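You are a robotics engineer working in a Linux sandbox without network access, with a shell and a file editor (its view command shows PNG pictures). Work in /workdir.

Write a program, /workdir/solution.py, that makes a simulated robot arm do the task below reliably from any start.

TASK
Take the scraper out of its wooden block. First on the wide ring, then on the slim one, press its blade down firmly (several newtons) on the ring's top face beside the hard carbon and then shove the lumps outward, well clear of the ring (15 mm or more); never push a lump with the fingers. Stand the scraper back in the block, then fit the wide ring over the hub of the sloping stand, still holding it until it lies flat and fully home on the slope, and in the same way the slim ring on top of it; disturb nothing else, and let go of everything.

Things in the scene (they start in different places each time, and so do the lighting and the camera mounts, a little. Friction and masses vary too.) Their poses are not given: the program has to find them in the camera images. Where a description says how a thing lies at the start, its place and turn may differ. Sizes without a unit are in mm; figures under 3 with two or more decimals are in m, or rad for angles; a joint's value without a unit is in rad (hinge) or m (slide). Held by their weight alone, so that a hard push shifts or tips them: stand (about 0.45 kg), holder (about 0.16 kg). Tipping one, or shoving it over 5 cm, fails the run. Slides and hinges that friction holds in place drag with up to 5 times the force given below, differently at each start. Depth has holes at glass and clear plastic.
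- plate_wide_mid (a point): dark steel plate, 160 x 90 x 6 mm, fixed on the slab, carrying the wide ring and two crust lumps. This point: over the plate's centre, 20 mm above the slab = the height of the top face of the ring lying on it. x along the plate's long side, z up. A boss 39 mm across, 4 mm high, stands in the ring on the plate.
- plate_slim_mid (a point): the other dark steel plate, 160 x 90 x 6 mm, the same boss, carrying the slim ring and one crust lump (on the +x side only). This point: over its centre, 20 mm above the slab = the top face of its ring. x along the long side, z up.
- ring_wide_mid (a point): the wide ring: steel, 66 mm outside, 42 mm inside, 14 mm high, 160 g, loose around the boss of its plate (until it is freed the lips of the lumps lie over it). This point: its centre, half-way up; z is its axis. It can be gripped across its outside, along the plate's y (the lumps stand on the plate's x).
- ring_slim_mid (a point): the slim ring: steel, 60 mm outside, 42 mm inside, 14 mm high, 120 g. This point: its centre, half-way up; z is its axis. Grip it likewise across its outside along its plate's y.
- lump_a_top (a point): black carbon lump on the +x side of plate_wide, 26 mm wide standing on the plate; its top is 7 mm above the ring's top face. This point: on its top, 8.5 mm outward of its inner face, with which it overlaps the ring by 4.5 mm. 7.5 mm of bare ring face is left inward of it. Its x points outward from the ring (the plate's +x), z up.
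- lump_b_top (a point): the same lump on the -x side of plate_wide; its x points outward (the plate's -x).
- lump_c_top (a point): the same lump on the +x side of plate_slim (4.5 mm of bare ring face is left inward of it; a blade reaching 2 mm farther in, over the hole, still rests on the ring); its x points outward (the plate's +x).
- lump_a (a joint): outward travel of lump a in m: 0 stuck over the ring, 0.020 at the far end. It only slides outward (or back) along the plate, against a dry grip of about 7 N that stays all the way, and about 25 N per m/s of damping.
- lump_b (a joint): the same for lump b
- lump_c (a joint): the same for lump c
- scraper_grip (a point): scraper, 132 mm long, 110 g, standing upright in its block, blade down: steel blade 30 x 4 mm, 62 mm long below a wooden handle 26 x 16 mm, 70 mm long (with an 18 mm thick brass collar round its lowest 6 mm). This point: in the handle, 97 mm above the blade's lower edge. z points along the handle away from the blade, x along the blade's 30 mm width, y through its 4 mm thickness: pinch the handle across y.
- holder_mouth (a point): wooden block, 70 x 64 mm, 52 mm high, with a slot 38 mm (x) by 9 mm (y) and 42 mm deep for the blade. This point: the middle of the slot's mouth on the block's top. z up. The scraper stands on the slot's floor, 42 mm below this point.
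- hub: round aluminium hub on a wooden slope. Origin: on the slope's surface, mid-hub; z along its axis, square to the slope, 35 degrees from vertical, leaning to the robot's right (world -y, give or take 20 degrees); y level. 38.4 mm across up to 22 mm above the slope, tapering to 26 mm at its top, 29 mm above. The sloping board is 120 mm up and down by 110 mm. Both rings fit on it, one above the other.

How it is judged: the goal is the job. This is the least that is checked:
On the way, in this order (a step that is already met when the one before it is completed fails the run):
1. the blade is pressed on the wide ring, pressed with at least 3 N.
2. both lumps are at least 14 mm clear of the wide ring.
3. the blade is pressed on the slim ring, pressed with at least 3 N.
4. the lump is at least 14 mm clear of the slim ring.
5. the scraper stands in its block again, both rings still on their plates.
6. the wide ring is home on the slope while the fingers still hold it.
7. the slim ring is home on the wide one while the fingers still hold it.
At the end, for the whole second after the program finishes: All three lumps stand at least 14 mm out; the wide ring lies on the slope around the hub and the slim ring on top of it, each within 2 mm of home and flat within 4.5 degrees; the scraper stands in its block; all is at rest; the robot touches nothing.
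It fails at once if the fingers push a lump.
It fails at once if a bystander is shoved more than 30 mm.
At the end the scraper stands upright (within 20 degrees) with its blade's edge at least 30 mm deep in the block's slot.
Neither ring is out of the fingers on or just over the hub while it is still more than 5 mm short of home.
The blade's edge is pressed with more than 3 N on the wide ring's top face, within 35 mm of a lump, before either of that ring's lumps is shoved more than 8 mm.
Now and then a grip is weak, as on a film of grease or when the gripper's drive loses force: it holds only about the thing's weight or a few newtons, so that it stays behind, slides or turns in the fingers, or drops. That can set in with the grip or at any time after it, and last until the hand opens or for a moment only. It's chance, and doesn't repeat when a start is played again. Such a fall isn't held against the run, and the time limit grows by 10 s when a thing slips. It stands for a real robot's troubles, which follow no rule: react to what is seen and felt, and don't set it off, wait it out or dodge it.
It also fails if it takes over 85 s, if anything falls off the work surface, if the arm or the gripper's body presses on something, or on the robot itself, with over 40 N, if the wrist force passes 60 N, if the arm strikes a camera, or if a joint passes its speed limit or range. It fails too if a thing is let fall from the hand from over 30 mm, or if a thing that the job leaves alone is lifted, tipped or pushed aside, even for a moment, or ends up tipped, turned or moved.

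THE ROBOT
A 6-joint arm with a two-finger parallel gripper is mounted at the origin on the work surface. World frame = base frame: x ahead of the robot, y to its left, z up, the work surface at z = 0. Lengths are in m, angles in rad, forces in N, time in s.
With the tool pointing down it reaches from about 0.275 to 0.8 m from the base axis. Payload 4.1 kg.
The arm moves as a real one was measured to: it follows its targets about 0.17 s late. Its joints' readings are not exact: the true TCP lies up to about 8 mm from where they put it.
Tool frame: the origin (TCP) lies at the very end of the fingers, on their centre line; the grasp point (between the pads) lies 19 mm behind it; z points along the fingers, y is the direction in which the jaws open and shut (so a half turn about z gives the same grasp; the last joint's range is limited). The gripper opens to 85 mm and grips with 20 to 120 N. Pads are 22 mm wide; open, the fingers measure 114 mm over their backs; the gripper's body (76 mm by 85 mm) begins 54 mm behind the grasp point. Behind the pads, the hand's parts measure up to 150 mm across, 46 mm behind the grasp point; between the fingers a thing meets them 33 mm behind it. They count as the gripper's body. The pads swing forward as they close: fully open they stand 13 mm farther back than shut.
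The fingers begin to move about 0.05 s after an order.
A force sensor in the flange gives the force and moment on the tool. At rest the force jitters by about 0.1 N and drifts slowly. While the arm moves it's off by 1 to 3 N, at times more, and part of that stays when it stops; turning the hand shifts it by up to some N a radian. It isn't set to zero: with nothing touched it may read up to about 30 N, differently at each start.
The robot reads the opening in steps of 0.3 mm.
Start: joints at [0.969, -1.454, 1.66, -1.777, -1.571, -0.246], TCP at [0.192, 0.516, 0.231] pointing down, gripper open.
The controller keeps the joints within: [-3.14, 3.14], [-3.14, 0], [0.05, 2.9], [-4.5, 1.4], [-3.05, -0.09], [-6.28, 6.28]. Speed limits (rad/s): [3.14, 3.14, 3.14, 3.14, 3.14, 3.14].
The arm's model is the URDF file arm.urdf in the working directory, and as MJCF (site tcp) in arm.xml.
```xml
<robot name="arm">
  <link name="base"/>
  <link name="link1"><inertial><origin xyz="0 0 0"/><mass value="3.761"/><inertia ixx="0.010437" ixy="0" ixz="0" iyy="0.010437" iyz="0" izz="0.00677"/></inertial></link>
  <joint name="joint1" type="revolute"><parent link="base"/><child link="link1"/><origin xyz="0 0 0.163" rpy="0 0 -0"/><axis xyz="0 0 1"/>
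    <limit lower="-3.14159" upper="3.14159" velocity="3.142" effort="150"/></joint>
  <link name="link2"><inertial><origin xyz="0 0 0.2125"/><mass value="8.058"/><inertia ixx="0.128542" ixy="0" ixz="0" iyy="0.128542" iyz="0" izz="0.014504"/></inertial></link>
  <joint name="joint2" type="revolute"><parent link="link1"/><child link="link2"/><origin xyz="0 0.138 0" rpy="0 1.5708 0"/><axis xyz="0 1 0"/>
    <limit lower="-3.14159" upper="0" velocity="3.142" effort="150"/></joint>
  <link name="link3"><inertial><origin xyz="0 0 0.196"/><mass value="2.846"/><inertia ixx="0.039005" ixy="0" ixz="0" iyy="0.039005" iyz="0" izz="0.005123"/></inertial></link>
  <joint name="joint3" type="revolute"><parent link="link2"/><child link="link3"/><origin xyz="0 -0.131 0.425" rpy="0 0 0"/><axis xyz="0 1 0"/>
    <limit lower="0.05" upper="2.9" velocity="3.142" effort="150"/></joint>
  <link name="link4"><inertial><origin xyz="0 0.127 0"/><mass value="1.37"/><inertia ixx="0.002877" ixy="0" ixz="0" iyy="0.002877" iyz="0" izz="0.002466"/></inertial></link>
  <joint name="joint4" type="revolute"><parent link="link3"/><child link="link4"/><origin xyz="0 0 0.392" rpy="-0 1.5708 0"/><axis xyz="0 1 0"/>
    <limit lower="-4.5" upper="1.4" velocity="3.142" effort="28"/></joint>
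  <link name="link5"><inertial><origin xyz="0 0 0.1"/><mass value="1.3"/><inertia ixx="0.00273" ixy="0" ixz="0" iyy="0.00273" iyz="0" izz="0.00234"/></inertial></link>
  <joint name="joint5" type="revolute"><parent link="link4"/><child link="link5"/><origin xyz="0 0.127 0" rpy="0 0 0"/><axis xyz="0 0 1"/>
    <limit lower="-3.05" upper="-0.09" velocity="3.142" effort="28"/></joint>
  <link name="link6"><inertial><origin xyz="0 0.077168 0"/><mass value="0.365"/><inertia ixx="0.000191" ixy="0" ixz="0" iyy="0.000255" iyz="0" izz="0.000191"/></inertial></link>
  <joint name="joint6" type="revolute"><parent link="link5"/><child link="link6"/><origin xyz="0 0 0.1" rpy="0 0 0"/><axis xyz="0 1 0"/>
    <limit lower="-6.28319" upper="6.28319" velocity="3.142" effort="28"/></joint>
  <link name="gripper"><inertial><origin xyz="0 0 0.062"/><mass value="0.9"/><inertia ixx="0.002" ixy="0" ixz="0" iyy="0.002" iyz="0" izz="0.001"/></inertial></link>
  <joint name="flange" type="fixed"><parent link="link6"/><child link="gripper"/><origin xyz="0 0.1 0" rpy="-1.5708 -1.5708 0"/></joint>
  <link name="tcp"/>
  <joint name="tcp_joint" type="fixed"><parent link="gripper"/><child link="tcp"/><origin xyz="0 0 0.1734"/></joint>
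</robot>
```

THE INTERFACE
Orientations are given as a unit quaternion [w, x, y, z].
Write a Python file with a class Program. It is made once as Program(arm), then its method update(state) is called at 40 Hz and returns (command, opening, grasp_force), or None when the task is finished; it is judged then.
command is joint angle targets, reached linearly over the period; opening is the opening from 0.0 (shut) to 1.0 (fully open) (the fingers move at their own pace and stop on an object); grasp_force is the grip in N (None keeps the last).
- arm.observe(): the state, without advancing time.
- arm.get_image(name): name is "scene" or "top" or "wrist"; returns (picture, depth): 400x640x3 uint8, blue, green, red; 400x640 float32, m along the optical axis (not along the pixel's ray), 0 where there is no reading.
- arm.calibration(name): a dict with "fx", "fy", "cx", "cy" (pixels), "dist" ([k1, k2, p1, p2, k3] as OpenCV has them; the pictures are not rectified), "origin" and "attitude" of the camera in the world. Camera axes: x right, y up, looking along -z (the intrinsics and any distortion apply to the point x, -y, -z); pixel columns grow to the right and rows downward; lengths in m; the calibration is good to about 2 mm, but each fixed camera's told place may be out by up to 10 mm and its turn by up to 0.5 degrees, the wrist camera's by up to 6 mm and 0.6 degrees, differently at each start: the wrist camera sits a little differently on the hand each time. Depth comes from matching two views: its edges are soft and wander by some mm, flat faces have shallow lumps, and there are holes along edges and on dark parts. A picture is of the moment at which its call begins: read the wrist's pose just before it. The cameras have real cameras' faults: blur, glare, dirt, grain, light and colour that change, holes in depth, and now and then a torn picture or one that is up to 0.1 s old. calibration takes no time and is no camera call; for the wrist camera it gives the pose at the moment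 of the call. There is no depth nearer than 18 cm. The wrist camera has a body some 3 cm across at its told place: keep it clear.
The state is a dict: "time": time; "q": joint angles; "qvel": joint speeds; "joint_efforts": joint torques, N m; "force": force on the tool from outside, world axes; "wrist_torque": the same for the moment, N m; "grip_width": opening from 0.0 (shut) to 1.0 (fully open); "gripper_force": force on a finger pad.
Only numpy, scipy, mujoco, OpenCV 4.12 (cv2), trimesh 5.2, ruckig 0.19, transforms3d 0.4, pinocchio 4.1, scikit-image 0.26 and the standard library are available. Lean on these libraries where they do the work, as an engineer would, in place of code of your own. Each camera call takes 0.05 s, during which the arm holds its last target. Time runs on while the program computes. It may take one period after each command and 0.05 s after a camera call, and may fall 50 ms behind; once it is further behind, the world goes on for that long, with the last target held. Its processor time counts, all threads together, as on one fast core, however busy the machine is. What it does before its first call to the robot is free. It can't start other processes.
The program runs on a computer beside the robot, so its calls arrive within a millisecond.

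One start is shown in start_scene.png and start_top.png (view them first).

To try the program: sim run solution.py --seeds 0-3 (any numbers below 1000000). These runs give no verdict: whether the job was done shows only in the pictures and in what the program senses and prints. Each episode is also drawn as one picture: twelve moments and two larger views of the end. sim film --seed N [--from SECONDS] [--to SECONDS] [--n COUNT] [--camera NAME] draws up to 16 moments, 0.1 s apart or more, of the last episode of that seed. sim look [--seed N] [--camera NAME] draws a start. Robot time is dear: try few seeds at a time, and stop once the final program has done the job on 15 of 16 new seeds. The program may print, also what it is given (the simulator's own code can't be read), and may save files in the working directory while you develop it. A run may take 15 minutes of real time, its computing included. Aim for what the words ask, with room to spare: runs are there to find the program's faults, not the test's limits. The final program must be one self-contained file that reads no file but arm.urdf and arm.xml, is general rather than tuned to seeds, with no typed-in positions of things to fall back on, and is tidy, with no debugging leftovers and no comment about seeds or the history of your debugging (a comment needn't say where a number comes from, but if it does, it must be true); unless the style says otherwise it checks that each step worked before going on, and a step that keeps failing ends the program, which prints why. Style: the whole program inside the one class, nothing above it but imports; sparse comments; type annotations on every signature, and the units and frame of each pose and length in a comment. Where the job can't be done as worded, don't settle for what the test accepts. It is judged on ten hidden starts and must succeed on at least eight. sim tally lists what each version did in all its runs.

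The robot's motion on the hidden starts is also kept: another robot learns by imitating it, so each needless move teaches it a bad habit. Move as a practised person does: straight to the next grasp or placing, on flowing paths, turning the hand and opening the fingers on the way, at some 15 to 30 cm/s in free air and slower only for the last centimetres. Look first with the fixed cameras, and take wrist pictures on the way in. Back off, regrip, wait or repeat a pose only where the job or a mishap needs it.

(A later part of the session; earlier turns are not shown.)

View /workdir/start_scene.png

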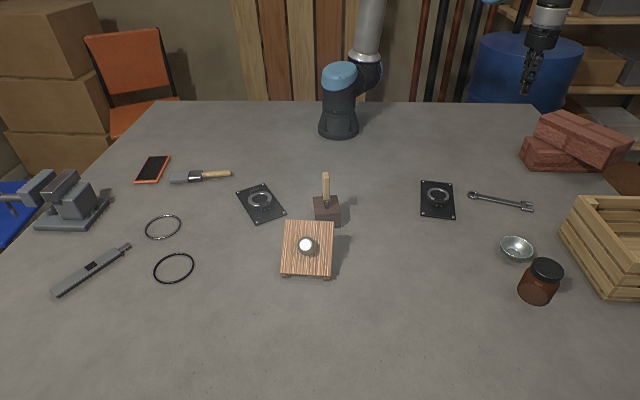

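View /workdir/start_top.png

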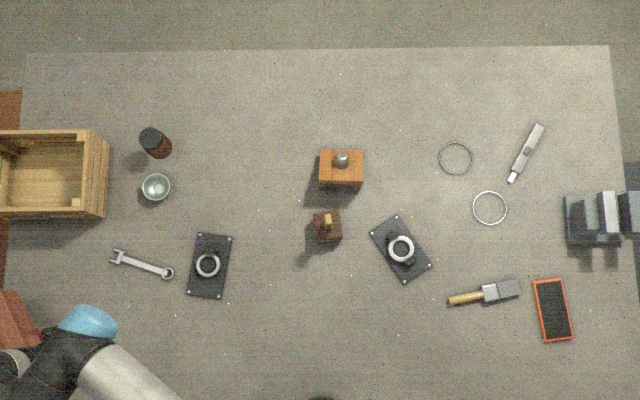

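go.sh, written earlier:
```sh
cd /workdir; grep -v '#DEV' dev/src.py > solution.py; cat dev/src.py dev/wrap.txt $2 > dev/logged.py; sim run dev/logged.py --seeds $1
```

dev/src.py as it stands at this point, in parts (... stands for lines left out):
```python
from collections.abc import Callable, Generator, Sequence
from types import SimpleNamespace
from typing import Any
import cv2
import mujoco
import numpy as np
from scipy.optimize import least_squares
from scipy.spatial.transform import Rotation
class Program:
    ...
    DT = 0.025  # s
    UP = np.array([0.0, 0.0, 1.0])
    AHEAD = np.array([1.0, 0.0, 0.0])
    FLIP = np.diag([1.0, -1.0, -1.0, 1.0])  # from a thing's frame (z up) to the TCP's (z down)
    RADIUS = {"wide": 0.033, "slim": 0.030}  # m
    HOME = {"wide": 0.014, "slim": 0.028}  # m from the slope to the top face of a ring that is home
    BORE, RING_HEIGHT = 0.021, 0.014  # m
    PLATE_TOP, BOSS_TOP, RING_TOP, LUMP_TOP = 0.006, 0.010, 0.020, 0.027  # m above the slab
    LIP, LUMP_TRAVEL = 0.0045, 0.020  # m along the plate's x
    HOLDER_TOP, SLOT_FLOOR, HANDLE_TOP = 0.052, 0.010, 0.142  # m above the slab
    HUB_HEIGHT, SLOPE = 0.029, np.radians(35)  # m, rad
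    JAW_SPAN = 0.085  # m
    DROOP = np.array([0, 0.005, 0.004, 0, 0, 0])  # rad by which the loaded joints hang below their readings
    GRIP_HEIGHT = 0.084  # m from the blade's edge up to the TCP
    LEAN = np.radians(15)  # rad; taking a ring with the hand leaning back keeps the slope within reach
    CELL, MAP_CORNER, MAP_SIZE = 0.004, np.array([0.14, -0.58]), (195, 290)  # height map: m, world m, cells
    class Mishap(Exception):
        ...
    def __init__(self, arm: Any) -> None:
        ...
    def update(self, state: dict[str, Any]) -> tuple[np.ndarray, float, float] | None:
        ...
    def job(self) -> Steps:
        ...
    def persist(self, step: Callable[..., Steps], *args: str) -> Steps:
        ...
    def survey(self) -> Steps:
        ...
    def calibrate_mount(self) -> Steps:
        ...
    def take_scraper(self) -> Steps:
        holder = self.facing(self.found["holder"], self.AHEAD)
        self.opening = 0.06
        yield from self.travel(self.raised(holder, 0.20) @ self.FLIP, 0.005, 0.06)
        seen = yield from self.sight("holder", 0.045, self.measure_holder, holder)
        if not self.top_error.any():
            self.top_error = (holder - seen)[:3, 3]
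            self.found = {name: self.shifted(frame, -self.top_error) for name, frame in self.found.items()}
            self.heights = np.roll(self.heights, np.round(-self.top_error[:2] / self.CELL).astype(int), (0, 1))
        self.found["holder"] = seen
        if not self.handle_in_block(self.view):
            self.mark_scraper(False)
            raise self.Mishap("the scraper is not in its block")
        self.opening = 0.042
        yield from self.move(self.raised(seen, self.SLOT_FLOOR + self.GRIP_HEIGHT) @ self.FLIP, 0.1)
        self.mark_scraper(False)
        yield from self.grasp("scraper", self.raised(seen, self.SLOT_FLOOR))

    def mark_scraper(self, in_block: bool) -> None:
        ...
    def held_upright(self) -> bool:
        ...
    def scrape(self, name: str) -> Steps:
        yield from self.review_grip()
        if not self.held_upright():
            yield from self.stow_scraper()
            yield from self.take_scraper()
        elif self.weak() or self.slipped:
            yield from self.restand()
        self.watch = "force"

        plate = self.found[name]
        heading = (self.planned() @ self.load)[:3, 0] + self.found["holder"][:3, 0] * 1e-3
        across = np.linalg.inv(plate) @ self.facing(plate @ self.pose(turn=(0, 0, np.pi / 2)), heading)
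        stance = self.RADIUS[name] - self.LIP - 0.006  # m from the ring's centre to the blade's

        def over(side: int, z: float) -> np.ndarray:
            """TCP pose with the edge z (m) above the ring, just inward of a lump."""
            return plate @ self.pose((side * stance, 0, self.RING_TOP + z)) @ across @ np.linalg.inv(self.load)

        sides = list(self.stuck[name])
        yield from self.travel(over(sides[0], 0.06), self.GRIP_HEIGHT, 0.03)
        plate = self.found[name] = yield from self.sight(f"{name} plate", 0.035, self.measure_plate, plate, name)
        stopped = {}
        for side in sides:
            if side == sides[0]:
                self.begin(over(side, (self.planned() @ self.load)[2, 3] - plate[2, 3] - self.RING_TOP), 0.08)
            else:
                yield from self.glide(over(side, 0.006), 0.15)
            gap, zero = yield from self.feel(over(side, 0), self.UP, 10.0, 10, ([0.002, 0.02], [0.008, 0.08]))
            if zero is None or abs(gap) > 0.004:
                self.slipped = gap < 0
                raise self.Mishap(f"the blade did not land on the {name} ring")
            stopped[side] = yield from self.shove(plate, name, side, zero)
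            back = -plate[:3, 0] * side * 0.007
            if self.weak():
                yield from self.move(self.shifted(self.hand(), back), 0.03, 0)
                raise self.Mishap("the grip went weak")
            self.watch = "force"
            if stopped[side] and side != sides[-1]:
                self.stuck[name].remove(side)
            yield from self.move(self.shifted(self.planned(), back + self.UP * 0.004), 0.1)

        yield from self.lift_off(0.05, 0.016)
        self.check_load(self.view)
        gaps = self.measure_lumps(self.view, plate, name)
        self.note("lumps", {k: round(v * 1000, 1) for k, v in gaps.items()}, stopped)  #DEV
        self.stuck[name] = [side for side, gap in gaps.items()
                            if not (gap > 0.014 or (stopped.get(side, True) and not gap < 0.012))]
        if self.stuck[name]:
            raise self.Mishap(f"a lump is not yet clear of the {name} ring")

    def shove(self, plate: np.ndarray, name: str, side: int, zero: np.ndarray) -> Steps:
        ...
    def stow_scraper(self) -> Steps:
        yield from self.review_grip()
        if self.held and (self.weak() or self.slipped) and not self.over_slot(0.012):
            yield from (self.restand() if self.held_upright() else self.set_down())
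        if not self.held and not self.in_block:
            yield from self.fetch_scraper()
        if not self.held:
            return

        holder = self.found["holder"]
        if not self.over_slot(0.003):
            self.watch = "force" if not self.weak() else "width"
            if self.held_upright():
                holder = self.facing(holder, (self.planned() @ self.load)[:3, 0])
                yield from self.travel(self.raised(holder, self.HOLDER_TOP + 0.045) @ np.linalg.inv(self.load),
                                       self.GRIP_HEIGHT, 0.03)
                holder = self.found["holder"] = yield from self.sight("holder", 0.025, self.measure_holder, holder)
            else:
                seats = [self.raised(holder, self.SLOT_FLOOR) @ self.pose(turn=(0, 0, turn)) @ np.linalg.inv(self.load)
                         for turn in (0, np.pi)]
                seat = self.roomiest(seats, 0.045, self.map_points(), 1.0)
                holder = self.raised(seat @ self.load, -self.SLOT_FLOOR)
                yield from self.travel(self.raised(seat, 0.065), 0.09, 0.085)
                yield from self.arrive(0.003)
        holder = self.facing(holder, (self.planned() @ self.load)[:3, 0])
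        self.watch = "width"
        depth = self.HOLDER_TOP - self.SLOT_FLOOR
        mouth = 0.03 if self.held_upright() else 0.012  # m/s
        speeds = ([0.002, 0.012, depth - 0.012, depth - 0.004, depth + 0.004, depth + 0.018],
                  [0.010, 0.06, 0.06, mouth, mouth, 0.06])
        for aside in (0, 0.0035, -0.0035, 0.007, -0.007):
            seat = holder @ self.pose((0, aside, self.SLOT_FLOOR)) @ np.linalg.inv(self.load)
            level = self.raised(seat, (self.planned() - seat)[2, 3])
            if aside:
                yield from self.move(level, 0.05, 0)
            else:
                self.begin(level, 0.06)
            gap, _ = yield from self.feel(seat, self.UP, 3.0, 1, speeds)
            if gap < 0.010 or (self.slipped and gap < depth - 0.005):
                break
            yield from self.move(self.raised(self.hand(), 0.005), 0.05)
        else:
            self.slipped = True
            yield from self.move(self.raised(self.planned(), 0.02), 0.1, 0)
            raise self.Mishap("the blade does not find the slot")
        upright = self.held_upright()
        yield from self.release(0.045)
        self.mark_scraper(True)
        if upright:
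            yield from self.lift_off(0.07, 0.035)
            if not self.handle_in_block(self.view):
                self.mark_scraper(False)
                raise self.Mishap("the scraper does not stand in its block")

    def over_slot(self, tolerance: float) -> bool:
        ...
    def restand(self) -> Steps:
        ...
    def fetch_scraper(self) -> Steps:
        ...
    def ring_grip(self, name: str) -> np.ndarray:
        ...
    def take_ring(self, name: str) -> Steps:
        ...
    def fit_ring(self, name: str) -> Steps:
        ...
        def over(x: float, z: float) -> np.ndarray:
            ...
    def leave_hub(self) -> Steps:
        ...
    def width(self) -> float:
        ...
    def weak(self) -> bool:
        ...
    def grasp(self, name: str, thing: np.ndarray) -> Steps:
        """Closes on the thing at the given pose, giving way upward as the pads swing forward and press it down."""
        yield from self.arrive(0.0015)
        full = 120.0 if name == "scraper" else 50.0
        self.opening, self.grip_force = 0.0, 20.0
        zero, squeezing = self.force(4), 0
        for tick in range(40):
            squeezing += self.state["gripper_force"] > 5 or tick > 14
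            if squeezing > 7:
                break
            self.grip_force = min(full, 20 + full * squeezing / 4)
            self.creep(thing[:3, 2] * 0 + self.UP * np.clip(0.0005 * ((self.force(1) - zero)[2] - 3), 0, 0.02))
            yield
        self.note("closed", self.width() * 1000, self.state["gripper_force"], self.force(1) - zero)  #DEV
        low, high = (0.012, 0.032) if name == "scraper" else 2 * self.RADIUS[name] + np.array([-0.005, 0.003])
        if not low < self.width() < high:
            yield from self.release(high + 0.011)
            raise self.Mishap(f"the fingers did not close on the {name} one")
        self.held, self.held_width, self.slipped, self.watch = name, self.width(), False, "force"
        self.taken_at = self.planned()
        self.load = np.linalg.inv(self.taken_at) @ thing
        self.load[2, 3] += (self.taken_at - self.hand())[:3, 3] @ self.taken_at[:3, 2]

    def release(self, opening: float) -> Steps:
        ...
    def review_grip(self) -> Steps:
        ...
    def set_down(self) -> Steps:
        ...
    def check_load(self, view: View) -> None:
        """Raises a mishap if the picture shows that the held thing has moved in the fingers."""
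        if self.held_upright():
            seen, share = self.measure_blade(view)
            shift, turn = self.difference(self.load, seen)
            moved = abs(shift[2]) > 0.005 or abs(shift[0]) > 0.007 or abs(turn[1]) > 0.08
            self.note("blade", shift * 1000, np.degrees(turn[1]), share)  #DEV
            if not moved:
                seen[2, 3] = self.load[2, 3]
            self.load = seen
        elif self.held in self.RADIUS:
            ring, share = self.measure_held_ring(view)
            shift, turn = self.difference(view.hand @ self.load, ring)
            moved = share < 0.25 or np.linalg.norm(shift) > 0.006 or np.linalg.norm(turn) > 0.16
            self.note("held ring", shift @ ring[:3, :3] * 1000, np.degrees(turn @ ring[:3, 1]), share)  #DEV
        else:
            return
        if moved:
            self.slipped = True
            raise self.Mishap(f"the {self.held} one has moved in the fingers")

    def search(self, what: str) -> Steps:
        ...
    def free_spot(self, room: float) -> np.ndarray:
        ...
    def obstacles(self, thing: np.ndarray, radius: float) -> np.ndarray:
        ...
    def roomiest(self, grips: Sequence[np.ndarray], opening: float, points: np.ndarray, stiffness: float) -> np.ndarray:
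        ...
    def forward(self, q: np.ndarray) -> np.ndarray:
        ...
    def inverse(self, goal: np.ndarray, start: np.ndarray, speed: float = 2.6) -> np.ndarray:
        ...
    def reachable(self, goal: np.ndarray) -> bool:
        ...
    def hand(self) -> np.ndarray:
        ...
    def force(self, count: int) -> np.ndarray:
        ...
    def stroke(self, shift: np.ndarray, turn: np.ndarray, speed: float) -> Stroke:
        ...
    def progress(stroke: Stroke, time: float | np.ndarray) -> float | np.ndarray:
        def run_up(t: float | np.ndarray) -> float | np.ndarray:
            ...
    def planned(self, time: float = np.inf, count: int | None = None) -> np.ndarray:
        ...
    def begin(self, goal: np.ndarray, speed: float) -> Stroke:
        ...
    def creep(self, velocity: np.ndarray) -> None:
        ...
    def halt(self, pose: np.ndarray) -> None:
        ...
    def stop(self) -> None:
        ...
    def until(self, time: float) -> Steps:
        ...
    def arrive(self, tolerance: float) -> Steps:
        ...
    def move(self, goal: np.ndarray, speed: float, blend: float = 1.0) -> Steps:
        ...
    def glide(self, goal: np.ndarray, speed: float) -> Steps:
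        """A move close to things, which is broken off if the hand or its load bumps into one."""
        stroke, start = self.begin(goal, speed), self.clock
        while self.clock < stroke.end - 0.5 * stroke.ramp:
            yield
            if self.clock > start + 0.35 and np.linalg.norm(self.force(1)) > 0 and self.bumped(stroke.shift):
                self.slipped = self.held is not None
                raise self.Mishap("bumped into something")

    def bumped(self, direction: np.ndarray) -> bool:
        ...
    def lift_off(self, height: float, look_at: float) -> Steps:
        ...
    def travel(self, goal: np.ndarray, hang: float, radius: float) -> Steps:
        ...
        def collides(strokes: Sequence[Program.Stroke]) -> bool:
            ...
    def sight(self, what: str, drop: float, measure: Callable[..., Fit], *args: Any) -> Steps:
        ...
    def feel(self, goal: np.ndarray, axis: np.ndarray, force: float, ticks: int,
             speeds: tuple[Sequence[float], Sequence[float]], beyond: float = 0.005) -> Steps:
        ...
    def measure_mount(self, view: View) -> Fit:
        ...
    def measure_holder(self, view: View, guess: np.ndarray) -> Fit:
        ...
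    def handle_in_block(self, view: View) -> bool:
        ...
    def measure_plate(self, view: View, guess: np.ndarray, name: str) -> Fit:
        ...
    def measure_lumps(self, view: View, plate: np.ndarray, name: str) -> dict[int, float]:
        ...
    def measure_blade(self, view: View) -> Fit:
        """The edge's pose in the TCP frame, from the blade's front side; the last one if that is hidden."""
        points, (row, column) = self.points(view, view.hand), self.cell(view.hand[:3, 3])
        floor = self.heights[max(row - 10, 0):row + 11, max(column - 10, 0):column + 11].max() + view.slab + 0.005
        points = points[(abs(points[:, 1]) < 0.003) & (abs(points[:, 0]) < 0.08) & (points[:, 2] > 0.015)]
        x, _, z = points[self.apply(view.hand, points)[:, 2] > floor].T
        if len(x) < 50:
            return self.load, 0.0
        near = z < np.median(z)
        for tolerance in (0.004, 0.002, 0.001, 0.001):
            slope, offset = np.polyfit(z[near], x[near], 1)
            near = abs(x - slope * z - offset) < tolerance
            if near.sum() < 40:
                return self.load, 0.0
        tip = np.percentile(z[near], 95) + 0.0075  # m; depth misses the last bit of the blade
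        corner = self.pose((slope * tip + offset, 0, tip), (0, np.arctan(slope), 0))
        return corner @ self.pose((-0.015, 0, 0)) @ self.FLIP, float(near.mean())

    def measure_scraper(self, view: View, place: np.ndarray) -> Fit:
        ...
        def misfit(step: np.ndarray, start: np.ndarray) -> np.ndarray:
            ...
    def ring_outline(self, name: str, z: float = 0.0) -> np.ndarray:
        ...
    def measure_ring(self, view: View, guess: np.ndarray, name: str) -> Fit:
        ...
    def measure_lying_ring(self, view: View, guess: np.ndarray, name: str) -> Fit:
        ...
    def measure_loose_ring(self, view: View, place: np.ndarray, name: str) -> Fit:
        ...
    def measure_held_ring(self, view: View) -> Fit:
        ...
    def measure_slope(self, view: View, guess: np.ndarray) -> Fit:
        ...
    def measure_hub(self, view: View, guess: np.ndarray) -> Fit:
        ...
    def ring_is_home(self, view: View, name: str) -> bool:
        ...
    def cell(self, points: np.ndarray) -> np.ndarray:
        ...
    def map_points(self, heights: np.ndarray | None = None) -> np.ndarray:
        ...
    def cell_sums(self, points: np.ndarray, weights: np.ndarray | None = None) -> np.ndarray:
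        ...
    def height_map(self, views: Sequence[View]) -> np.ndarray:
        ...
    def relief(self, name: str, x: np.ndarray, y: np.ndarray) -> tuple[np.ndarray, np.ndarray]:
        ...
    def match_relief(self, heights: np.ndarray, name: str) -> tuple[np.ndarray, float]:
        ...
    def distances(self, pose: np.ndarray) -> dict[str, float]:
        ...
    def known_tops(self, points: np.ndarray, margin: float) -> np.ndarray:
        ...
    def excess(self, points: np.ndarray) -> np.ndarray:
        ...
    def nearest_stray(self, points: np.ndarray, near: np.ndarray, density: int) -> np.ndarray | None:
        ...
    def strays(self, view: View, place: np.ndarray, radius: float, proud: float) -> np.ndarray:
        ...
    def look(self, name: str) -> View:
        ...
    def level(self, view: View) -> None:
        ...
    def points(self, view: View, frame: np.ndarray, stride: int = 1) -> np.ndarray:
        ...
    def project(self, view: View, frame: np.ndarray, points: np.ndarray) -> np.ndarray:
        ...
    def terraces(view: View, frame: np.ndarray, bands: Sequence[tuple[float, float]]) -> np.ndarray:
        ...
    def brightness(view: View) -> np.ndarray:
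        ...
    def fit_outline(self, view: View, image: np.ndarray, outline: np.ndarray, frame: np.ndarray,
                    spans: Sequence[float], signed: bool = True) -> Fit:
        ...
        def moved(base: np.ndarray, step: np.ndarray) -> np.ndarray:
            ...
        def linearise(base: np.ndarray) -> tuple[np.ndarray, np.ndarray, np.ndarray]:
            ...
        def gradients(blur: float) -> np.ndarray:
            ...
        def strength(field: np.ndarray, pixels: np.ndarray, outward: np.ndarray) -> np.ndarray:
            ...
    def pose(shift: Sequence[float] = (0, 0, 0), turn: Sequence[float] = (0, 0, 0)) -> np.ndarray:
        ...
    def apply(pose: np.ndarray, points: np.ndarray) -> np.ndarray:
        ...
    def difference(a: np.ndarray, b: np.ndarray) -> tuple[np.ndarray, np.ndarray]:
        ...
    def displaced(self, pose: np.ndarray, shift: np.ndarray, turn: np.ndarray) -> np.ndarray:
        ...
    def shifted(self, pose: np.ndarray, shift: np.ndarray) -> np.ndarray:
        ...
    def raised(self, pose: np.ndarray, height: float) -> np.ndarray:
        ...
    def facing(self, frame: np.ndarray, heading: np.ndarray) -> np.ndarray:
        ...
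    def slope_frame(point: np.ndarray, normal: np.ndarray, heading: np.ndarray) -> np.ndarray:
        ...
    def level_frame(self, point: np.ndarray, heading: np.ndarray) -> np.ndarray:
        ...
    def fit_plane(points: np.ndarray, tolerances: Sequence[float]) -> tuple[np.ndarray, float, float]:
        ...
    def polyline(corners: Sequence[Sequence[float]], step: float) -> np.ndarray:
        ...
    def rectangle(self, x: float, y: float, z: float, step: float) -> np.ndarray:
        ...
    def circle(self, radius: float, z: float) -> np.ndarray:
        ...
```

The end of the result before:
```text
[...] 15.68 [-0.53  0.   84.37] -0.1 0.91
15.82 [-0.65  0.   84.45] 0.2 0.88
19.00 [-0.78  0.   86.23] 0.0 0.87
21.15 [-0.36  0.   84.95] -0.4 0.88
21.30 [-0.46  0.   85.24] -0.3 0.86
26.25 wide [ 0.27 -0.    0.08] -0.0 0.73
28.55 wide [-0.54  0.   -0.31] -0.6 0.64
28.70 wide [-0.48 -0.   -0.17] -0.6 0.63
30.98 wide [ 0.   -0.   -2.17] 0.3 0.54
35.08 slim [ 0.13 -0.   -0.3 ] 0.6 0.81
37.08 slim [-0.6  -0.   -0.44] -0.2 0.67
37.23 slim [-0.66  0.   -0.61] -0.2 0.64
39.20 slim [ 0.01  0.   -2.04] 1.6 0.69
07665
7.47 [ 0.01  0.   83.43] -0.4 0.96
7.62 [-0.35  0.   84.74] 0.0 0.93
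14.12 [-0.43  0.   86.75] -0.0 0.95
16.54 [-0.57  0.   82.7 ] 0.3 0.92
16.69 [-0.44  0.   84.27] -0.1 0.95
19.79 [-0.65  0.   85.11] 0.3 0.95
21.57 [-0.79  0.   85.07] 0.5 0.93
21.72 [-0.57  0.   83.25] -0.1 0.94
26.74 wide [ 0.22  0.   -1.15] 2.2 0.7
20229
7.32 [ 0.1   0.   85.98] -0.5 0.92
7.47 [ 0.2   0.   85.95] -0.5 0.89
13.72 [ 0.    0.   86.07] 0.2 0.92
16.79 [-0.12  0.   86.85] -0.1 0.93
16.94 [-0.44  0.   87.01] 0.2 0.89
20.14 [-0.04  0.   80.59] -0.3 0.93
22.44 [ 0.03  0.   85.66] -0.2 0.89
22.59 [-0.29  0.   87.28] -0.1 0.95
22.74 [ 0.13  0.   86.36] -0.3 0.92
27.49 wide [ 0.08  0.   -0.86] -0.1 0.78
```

```bash
cd /workdir; cat > dev/ed.py <<'E'
def edit(*pairs):
    s=open('/workdir/dev/src.py').read()
    for a,b in zip(pairs[::2],pairs[1::2]):
        assert s.count(a)==1,(s.count(a),a)
        s=s.replace(a,b)
    open('/workdir/dev/src.py','w').write(s)
E
cd dev; python3 - <<'E'
from ed import edit
edit("thing[:3, 2] * 0 + ","", " and np.linalg.norm(self.force(1)) > 0","",
"+ 0.0075  #","+ 0.0063  #","abs(shift[2]) > 0.005 or","abs(shift[2]) > 0.006 or",
"share < 0.25 or np.linalg.norm(shift) > 0.006 or np.linalg.norm(turn) > 0.16","share < 0.25 or np.linalg.norm(shift) > 0.0045 or np.linalg.norm(turn) > 0.11",
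'''        heading = (self.planned() @ self.load)[:3, 0] + self.found["holder"][:3, 0] * 1e-3
''','''        skew = {thing: self.facing(frame, self.AHEAD)[1, 0] for thing, frame in self.found.items()}
        heading = np.array([0, 1 if 2 * skew["holder"] > skew["wide"] + skew["slim"] else -1, 0])  # the shorter turn
''',
'''                holder = self.facing(holder, (self.planned() @ self.load)[:3, 0])
                yield from self.travel''','''                yield from self.travel''')
E
bash go.sh 0-3
```

```text
seed 0: ran (40.86 s, 0.31 s of it while the program computed)
  peaks (forces smoothed over 0.04 s; joint_speed as a share of its limit): {'wrist_N': 23.84, 'joint_speed': 0.62}
  printed:
    tag 15182
    0.00 hub [ 0.68 -0.  ] 0.067
    0.00 holder [ 0.46 -0.04] 0.026
    0.00 wide [0.48 0.26] 0.038
    0.00 slim [ 0.49 -0.16] 0.043
    0.43 mount [ 3.01 -2.65  2.08] 0.635
    3.33 holder [458.2  -35.63   0.06] 6.121 1.0 0.716
    3.48 holder [458.4  -35.65   0.11] 5.669 1.0 0.709
    3.48 handle 690
    4.93 closed 14.671 116.711 [-0.84  0.1   4.76]
    7.01 wide plate [468.41 254.64   0.3 ] 6.073 1.0 0.857
    7.16 wide plate [468.3  254.69   0.29] 6.04 1.0 0.843
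    7.16 blade [-0.53  0.   -0.97] 0.556 0.908
    8.76 felt -0.1 [-1.32 -0.23  9.8 ] 10
    10.01 shoved -0.018 18.938 12.836
    11.71 felt -0.189 [-1.38  0.24  9.92] 10
    12.98 shoved -0.262 19.712 13.066
    13.51 blade [0.12 0.   0.9 ] -0.114 0.868
    13.51 lumps {1: np.float32(16.1), -1: np.float32(20.6)} {1: True, -1: True}
    15.63 slim plate [ 483.07 -158.09    0.22] 24.527 1.0 0.878
    15.78 slim plate [ 483.15 -158.24    0.23] 24.559 1.0 0.887
    15.78 blade [-0.26  0.   -0.27] -0.203 0.893
    17.38 felt -0.141 [-1.43  0.66 10.01] 10
    18.68 shoved -0.15 20.377 13.109
    19.18 blade [-0.39  0.   -1.06] -0.351 0.901
    19.18 lumps {1: np.float32(18.6)} {1: True}
    20.68 holder [458.59 -35.39   0.11] 6.107 1.0 0.784
    20.83 holder [458.29 -35.56   0.19] 6.261 1.0 0.612
    20.83 blade [ 0.4  0.  -0.1] 0.525 0.892
    22.93 felt -0.179 [-2.34  1.43 12.65] 1
    23.58 handle 895
    25.28 wide ring [470.01 256.77  20.5 ] 6.04 1.0 0.828
    25.43 wide ring [469.88 256.79  20.53] 6.04 1.0 0.805
    26.71 closed 64.019 53.043 [0.86 0.3  7.6 ]
    28.81 hub [672.26  -5.12  55.72] -17.08 0.819 0.953
    28.96 hub [672.17  -5.21  55.81] -17.052 0.819 0.859
    28.96 held ring [-0.59 -0.    0.02] -0.486 0.662
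    31.08 felt 0.372 [ 1.86 -0.73  3.27] 6
    31.88 home -0.02 0.024 [1.41 0.01] 0.391 4868
    33.38 slim ring [ 484.05 -155.35   20.5 ] 24.559 1.0 0.797
    33.53 slim ring [ 483.97 -155.82   20.47] 24.559 1.0 0.805
    34.81 closed 57.617 51.601 [1.43 0.3  8.75]
    36.61 hub [672.13  -4.65  55.94] -17.08 0.82 0.938
    36.76 hub [672.32  -5.06  55.72] -17.048 0.819 0.922
    36.76 held ring [-0.52  0.    0.72] -0.837 0.619
    38.61 felt 0.162 [ 2.14 -0.35  3.  ] 6
    39.26 home -7.454 9.332 [10.33 -9.38] 0.156 284
    39.41 home -0.079 0.09 [2.33 0.49] 0.594 2859
    Done after 39.6 s
seed 1: ran (43.54 s, 0.29 s of it while the program computed)
  peaks (forces smoothed over 0.04 s; joint_speed as a share of its limit): {'wrist_N': 23.73, 'joint_speed': 0.54}
  printed:
    tag 92729
    0.00 hub [ 0.68 -0.12] 0.074
    0.00 holder [0.48 0.07] 0.038
    0.00 wide [ 0.46 -0.11] 0.069
    0.00 slim [0.55 0.37] 0.05
    0.42 mount [1.58 3.18 1.99] 0.757
    2.99 holder [480.75  53.6   -1.1 ] 36.991 1.0 0.776
    3.14 holder [480.86  53.47  -1.04] 37.307 1.0 0.776
    3.14 handle 661
    4.62 closed 14.671 116.725 [-0.95 -0.05  3.97]
    4.7 s: the grip went weak
    5.02 felt -1.188 [ 0.07 -0.4   0.37] 0
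    5.72 closed 14.671 116.8 [ 0.07 -0.05 -0.11]
    7.77 wide plate [ 465.56 -123.91   -0.93] 38.932 1.0 0.835
    7.92 wide plate [ 465.4  -123.85   -0.92] 39.04 1.0 0.852
    7.92 blade [-0.88  0.    0.85] -0.593 0.896
    9.52 felt -0.179 [-1.48  0.98 10.17] 10
    10.79 shoved -0.084 19.459 12.789
    12.47 felt -0.208 [-1.48  1.22 10.55] 10
    13.77 shoved -0.406 20.244 13.269
    14.27 blade [0.13 0.   0.11] 0.115 0.888
    14.27 lumps {1: np.float32(16.3), -1: np.float32(19.6)} {1: True, -1: True}
    16.82 slim plate [554.6  360.36  -0.59] -25.366 1.0 0.922
    16.97 slim plate [554.54 360.38  -0.57] -25.384 1.0 0.913
    16.97 blade [-0.08  0.    0.01] -0.105 0.883
    18.59 felt -0.183 [-1.39 -0.52  8.18] 10
    19.89 shoved -0.017 20.127 12.928
    20.39 blade [0.01 0.   2.54] 0.21 0.864
    20.39 lumps {1: np.float32(20.1)} {1: True}
    22.14 holder [484.62  56.09  -1.03] 37.156 1.0 0.597
    22.29 holder [480.86  53.48  -1.  ] 37.628 1.0 0.612
    22.44 holder [480.91  53.13  -0.95] 37.79 1.0 0.582
    22.44 blade [-0.02  0.    1.18] -0.128 0.888
    24.44 felt -0.187 [-1.3   0.78  9.22] 1
    25.09 handle 819
    26.37 wide ring [ 466.91 -123.97   19.25] 39.04 1.0 0.891
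    26.52 wide ring [ 466.97 -123.94   19.25] 39.04 1.0 0.852
    27.82 closed 62.685 53.253 [ 1.08 -0.95  6.  ]
    29.49 hub [ 686.8  -129.77   55.  ] 9.973 0.819 0.906
    29.64 hub [ 686.93 -129.77   55.08] 9.951 0.819 0.953
    29.64 held ring [-0.48  0.    2.28] -1.71 0.569
    31.79 felt 0.11 [2.01 0.67 3.76] 6
    32.59 home 0.0 0.036 [ 1.69 -0.4 ] 0.414 4916
    35.09 slim ring [555.15 358.77  19.52] -25.384 1.0 0.883
    35.24 slim ring [555.35 358.93  19.66] -25.384 1.0 0.938
    36.52 closed 57.083 52.225 [1.36 0.59 4.87]
    39.29 hub [ 686.82 -129.7    55.15] 10.017 0.819 0.953
    39.44 hub [ 686.89 -129.88   55.15] 9.948 0.819 0.797
    39.44 held ring [-0.4   0.    1.49] -0.194 0.694
    41.29 felt 0.156 [2.41 0.55 3.15] 6
    41.94 home -7.709 7.892 [10.74 -8.86] 0.117 197
    42.09 home 0.017 0.015 [ 2.2  -0.03] 0.633 2888
    Done after 42.2 s
seed 2: ran (41.99 s, 0.27 s of it while the program computed)
  peaks (forces smoothed over 0.04 s; joint_speed as a share of its limit): {'wrist_N': 24.27, 'joint_speed': 0.49}
  printed:
    tag 07665
    0.00 hub [0.68 0.02] 0.068
    0.00 holder [ 0.55 -0.07] 0.048
    0.00 wide [0.58 0.26] 0.04
    0.00 slim [ 0.52 -0.2 ] 0.036
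    0.39 mount [ 3.75 -1.78  0.39] 0.865
    3.54 holder [537.18 -68.14  -1.71] -19.014 1.0 0.769
    3.69 holder [537.3  -68.27  -1.61] -18.606 1.0 0.799
    3.69 handle 677
    5.17 closed 14.671 116.731 [-0.82  0.53  3.25]
    7.37 wide plate [570.85 261.6   -1.23] -2.633 1.0 0.883
    7.52 wide plate [570.77 261.55  -1.23] -2.429 1.0 0.857
    7.52 blade [-0.18 -0.   -2.92] 0.192 0.919
    9.14 felt -0.207 [-1.45 -0.41  8.91] 10
    10.39 shoved -0.109 17.113 10.65
    12.09 felt -0.307 [-1.34 -0.65  9.61] 10
    13.37 shoved -0.084 20.136 13.357
    13.89 blade [-0.45  0.    0.31] -0.533 0.949
    13.89 lumps {1: np.float32(16.0), -1: np.float32(20.6)} {1: True, -1: True}
    16.22 slim plate [ 515.23 -197.56   -1.41] -9.175 1.0 0.887
    16.37 slim plate [ 515.33 -197.42   -1.38] -9.103 1.0 0.909
    16.37 blade [-0.14  0.    0.35] -0.301 0.938
    17.99 felt -0.248 [-1.54  0.56  9.1 ] 10
    19.27 shoved -0.088 19.362 12.883
    19.74 blade [ 0.33  0.   -1.04] 0.446 0.976
    19.74 lumps {1: np.float32(18.6)} {1: True}
    21.37 holder [537.69 -68.4   -1.49] -19.266 1.0 0.881
    21.52 holder [537.22 -68.29  -1.47] -19.585 1.0 0.664
    21.52 blade [-0.15  0.   -0.71] -0.113 0.952
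    23.62 felt -0.219 [-1.93  0.87 11.2 ] 1
    24.27 handle 930
    26.14 wide ring [572.23 262.65  18.97] -2.429 1.0 0.961
    26.29 wide ring [572.26 262.73  19.15] -2.429 1.0 0.914
    27.57 closed 64.285 53.145 [-0.27 -0.57  7.9 ]
    29.42 hub [675.86  23.57  54.81] -5.313 0.82 0.859
    29.57 hub [675.95  23.45  54.78] -5.232 0.819 0.891
    29.57 held ring [ 0.28 -0.    1.21] 1.52 0.681
    31.69 felt 0.268 [1.99 0.47 3.34] 6
    32.49 home 0.012 0.045 [ 1.64 -0.18] 0.562 4785
    34.14 slim ring [ 516.82 -196.79   18.85] -9.103 1.0 0.984
    34.29 slim ring [ 516.75 -196.77   18.92] -9.103 1.0 0.977
    35.57 closed 57.083 52.27 [ 0.8  -0.65  4.52]
    37.72 hub [675.93  23.51  54.78] -5.336 0.82 0.953
    37.87 hub [675.85  23.38  54.87] -5.295 0.82 1.0
    37.87 held ring [ 0.34 -0.    1.36] 1.703 0.706
    39.74 felt 0.08 [ 2.2  -0.27  3.06] 6
    40.54 home 0.076 0.047 [2.48 0.13] 0.734 2835
    Done after 40.7 s
seed 3: ran (53.41 s, 0.28 s of it while the program computed)
  peaks (forces smoothed over 0.04 s; joint_speed as a share of its limit): {'wrist_N': 24.91, 'joint_speed': 0.56}
  printed:
    tag 20229
    0.00 hub [0.7  0.12] 0.057
    0.00 holder [ 0.58 -0.1 ] 0.088
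    0.00 wide [ 0.53 -0.34] 0.056
    0.00 slim [0.38 0.3 ] 0.042
    0.41 mount [-0.72 -1.08  2.93] 0.608
    3.71 holder [581.86 -83.02  -0.34] 24.082 1.0 0.731
    3.86 holder [582.05 -83.22  -0.28] 23.581 1.0 0.664
    3.86 handle 616
    5.33 closed 14.671 116.751 [-0.07 -0.26  3.29]
    7.18 wide plate [ 527.04 -324.67   -0.09] 3.417 1.0 0.778
    7.33 wide plate [ 526.95 -324.62   -0.08] 3.261 1.0 0.852
    7.33 blade [0.12 0.   0.8 ] 0.69 0.892
    8.96 felt -0.158 [-1.2   1.32  8.83] 10
    10.26 shoved -0.236 19.61 12.992
    10.8 s: the grip went weak
    11.43 felt -1.022 [-0.19 -0.14  0.28] 0
    11.86 closed 14.671 116.751 [0.02 0.03 3.65]
    12.73 wide plate [ 526.21 -323.83   -0.28] 3.054 1.0 0.904
    12.88 wide plate [ 526.55 -324.23   -0.23] 3.552 1.0 0.791
    12.88 blade [  0.39 -18.42   7.61] 0.36 0.887
    12.9 s: the scraper one has moved in the fingers
    14.46 felt 1.313 [-2.76  3.33 17.56] 1
    15.23 closed 14.671 116.7 [-0.3   0.96  4.82]
    16.33 wide plate [ 526.48 -324.08   -0.17] 3.245 1.0 0.922
    16.48 wide plate [ 526.37 -324.24   -0.16] 3.401 1.0 0.878
    16.48 blade [-0.59  0.   -0.04] -0.418 0.932
    18.0 s: the grip went weak
    18.21 felt -1.03 [ 0.35 -0.34 -0.65] 0
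    18.63 closed 14.671 116.746 [-0.22 -0.13  1.84]
    19.41 wide plate [ 526.23 -324.23   -0.19] 3.319 1.0 0.87
    19.56 wide plate [ 526.52 -324.31   -0.16] 3.401 1.0 0.878
    19.56 blade [0.06 0.01 0.71] 0.146 0.9
    21.16 felt -0.086 [-1.14  1.26  9.27] 10
    22.43 shoved 0.179 20.347 13.196
    22.93 blade [-0.02  0.    0.33] -0.192 0.928
    22.93 lumps {1: np.float32(16.2), -1: np.float32(19.1)} {-1: True}
    25.93 slim plate [376.22 310.95  -0.35] -5.125 1.0 0.883
    26.08 slim plate [376.07 310.76  -0.35] -5.258 1.0 0.852
    26.08 blade [0.11 0.   1.2 ] 0.149 0.929
    27.68 felt -0.166 [-2.02 -0.86 10.12] 10
    28.96 shoved 0.012 19.543 12.981
    29.43 blade [0.03 0.   1.18] -0.076 0.947
    29.43 lumps {1: np.float32(20.6)} {1: True}
    31.61 holder [585.67 -81.88  -0.17] 23.133 1.0 0.619
    31.76 holder [582.02 -83.    -0.18] 23.315 1.0 0.694
    31.91 holder [588.77 -80.66  -0.2 ] 22.937 1.0 0.619
    32.06 holder [582.08 -83.14  -0.19] 23.652 1.0 0.642
    32.06 blade [-0.11  0.    1.23] 0.05 0.967
    33.98 felt -0.075 [-1.7   0.65  8.87] 1
    34.63 handle 743
    36.18 wide ring [ 528.76 -325.61   20.18] 3.401 1.0 0.922
    36.33 wide ring [ 528.88 -325.77   20.29] 3.401 1.0 0.852
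    37.61 closed 64.019 53.088 [ 0.3  -0.88  7.65]
    40.33 hub [703.23 124.91  55.52] -17.987 0.819 0.922
    40.48 hub [702.88 124.98  55.65] -17.996 0.819 0.906
    40.48 held ring [-0.53 -0.   -0.17] 1.073 0.781
    42.63 felt 0.437 [ 2.02 -0.33  3.3 ] 6
    43.43 home -0.014 0.089 [ 1.82 -0.01] 0.453 4997
    45.43 slim ring [377.54 309.48  19.82] -5.258 1.0 0.938
    45.58 slim ring [377.46 309.23  19.86] -5.258 1.0 0.906
    46.86 closed 56.817 52.049 [0.97 0.55 5.35]
    49.13 hub [702.95 124.98  55.73] -18.104 0.82 0.906
    49.28 hub [703.15 124.82  55.58] -18.053 0.819 0.969
    49.28 held ring [-0.19 -0.    0.2 ] 1.23 0.719
    51.16 felt 0.059 [ 2.42 -0.75  3.54] 6
    51.81 home -8.677 7.822 [7.69 1.15] 0.047 304
    51.96 home -0.019 0.05 [2.47 0.86] 0.641 2912
    Done after 52.1 s
seed 0 drawn, picture: /workdir/pics/film_32_0.png
seed 1 drawn, picture: /workdir/pics/film_32_1.png
seed 2 drawn, picture: /workdir/pics/film_32_2.png
seed 3 drawn, picture: /workdir/pics/film_32_3.png
4 run
```

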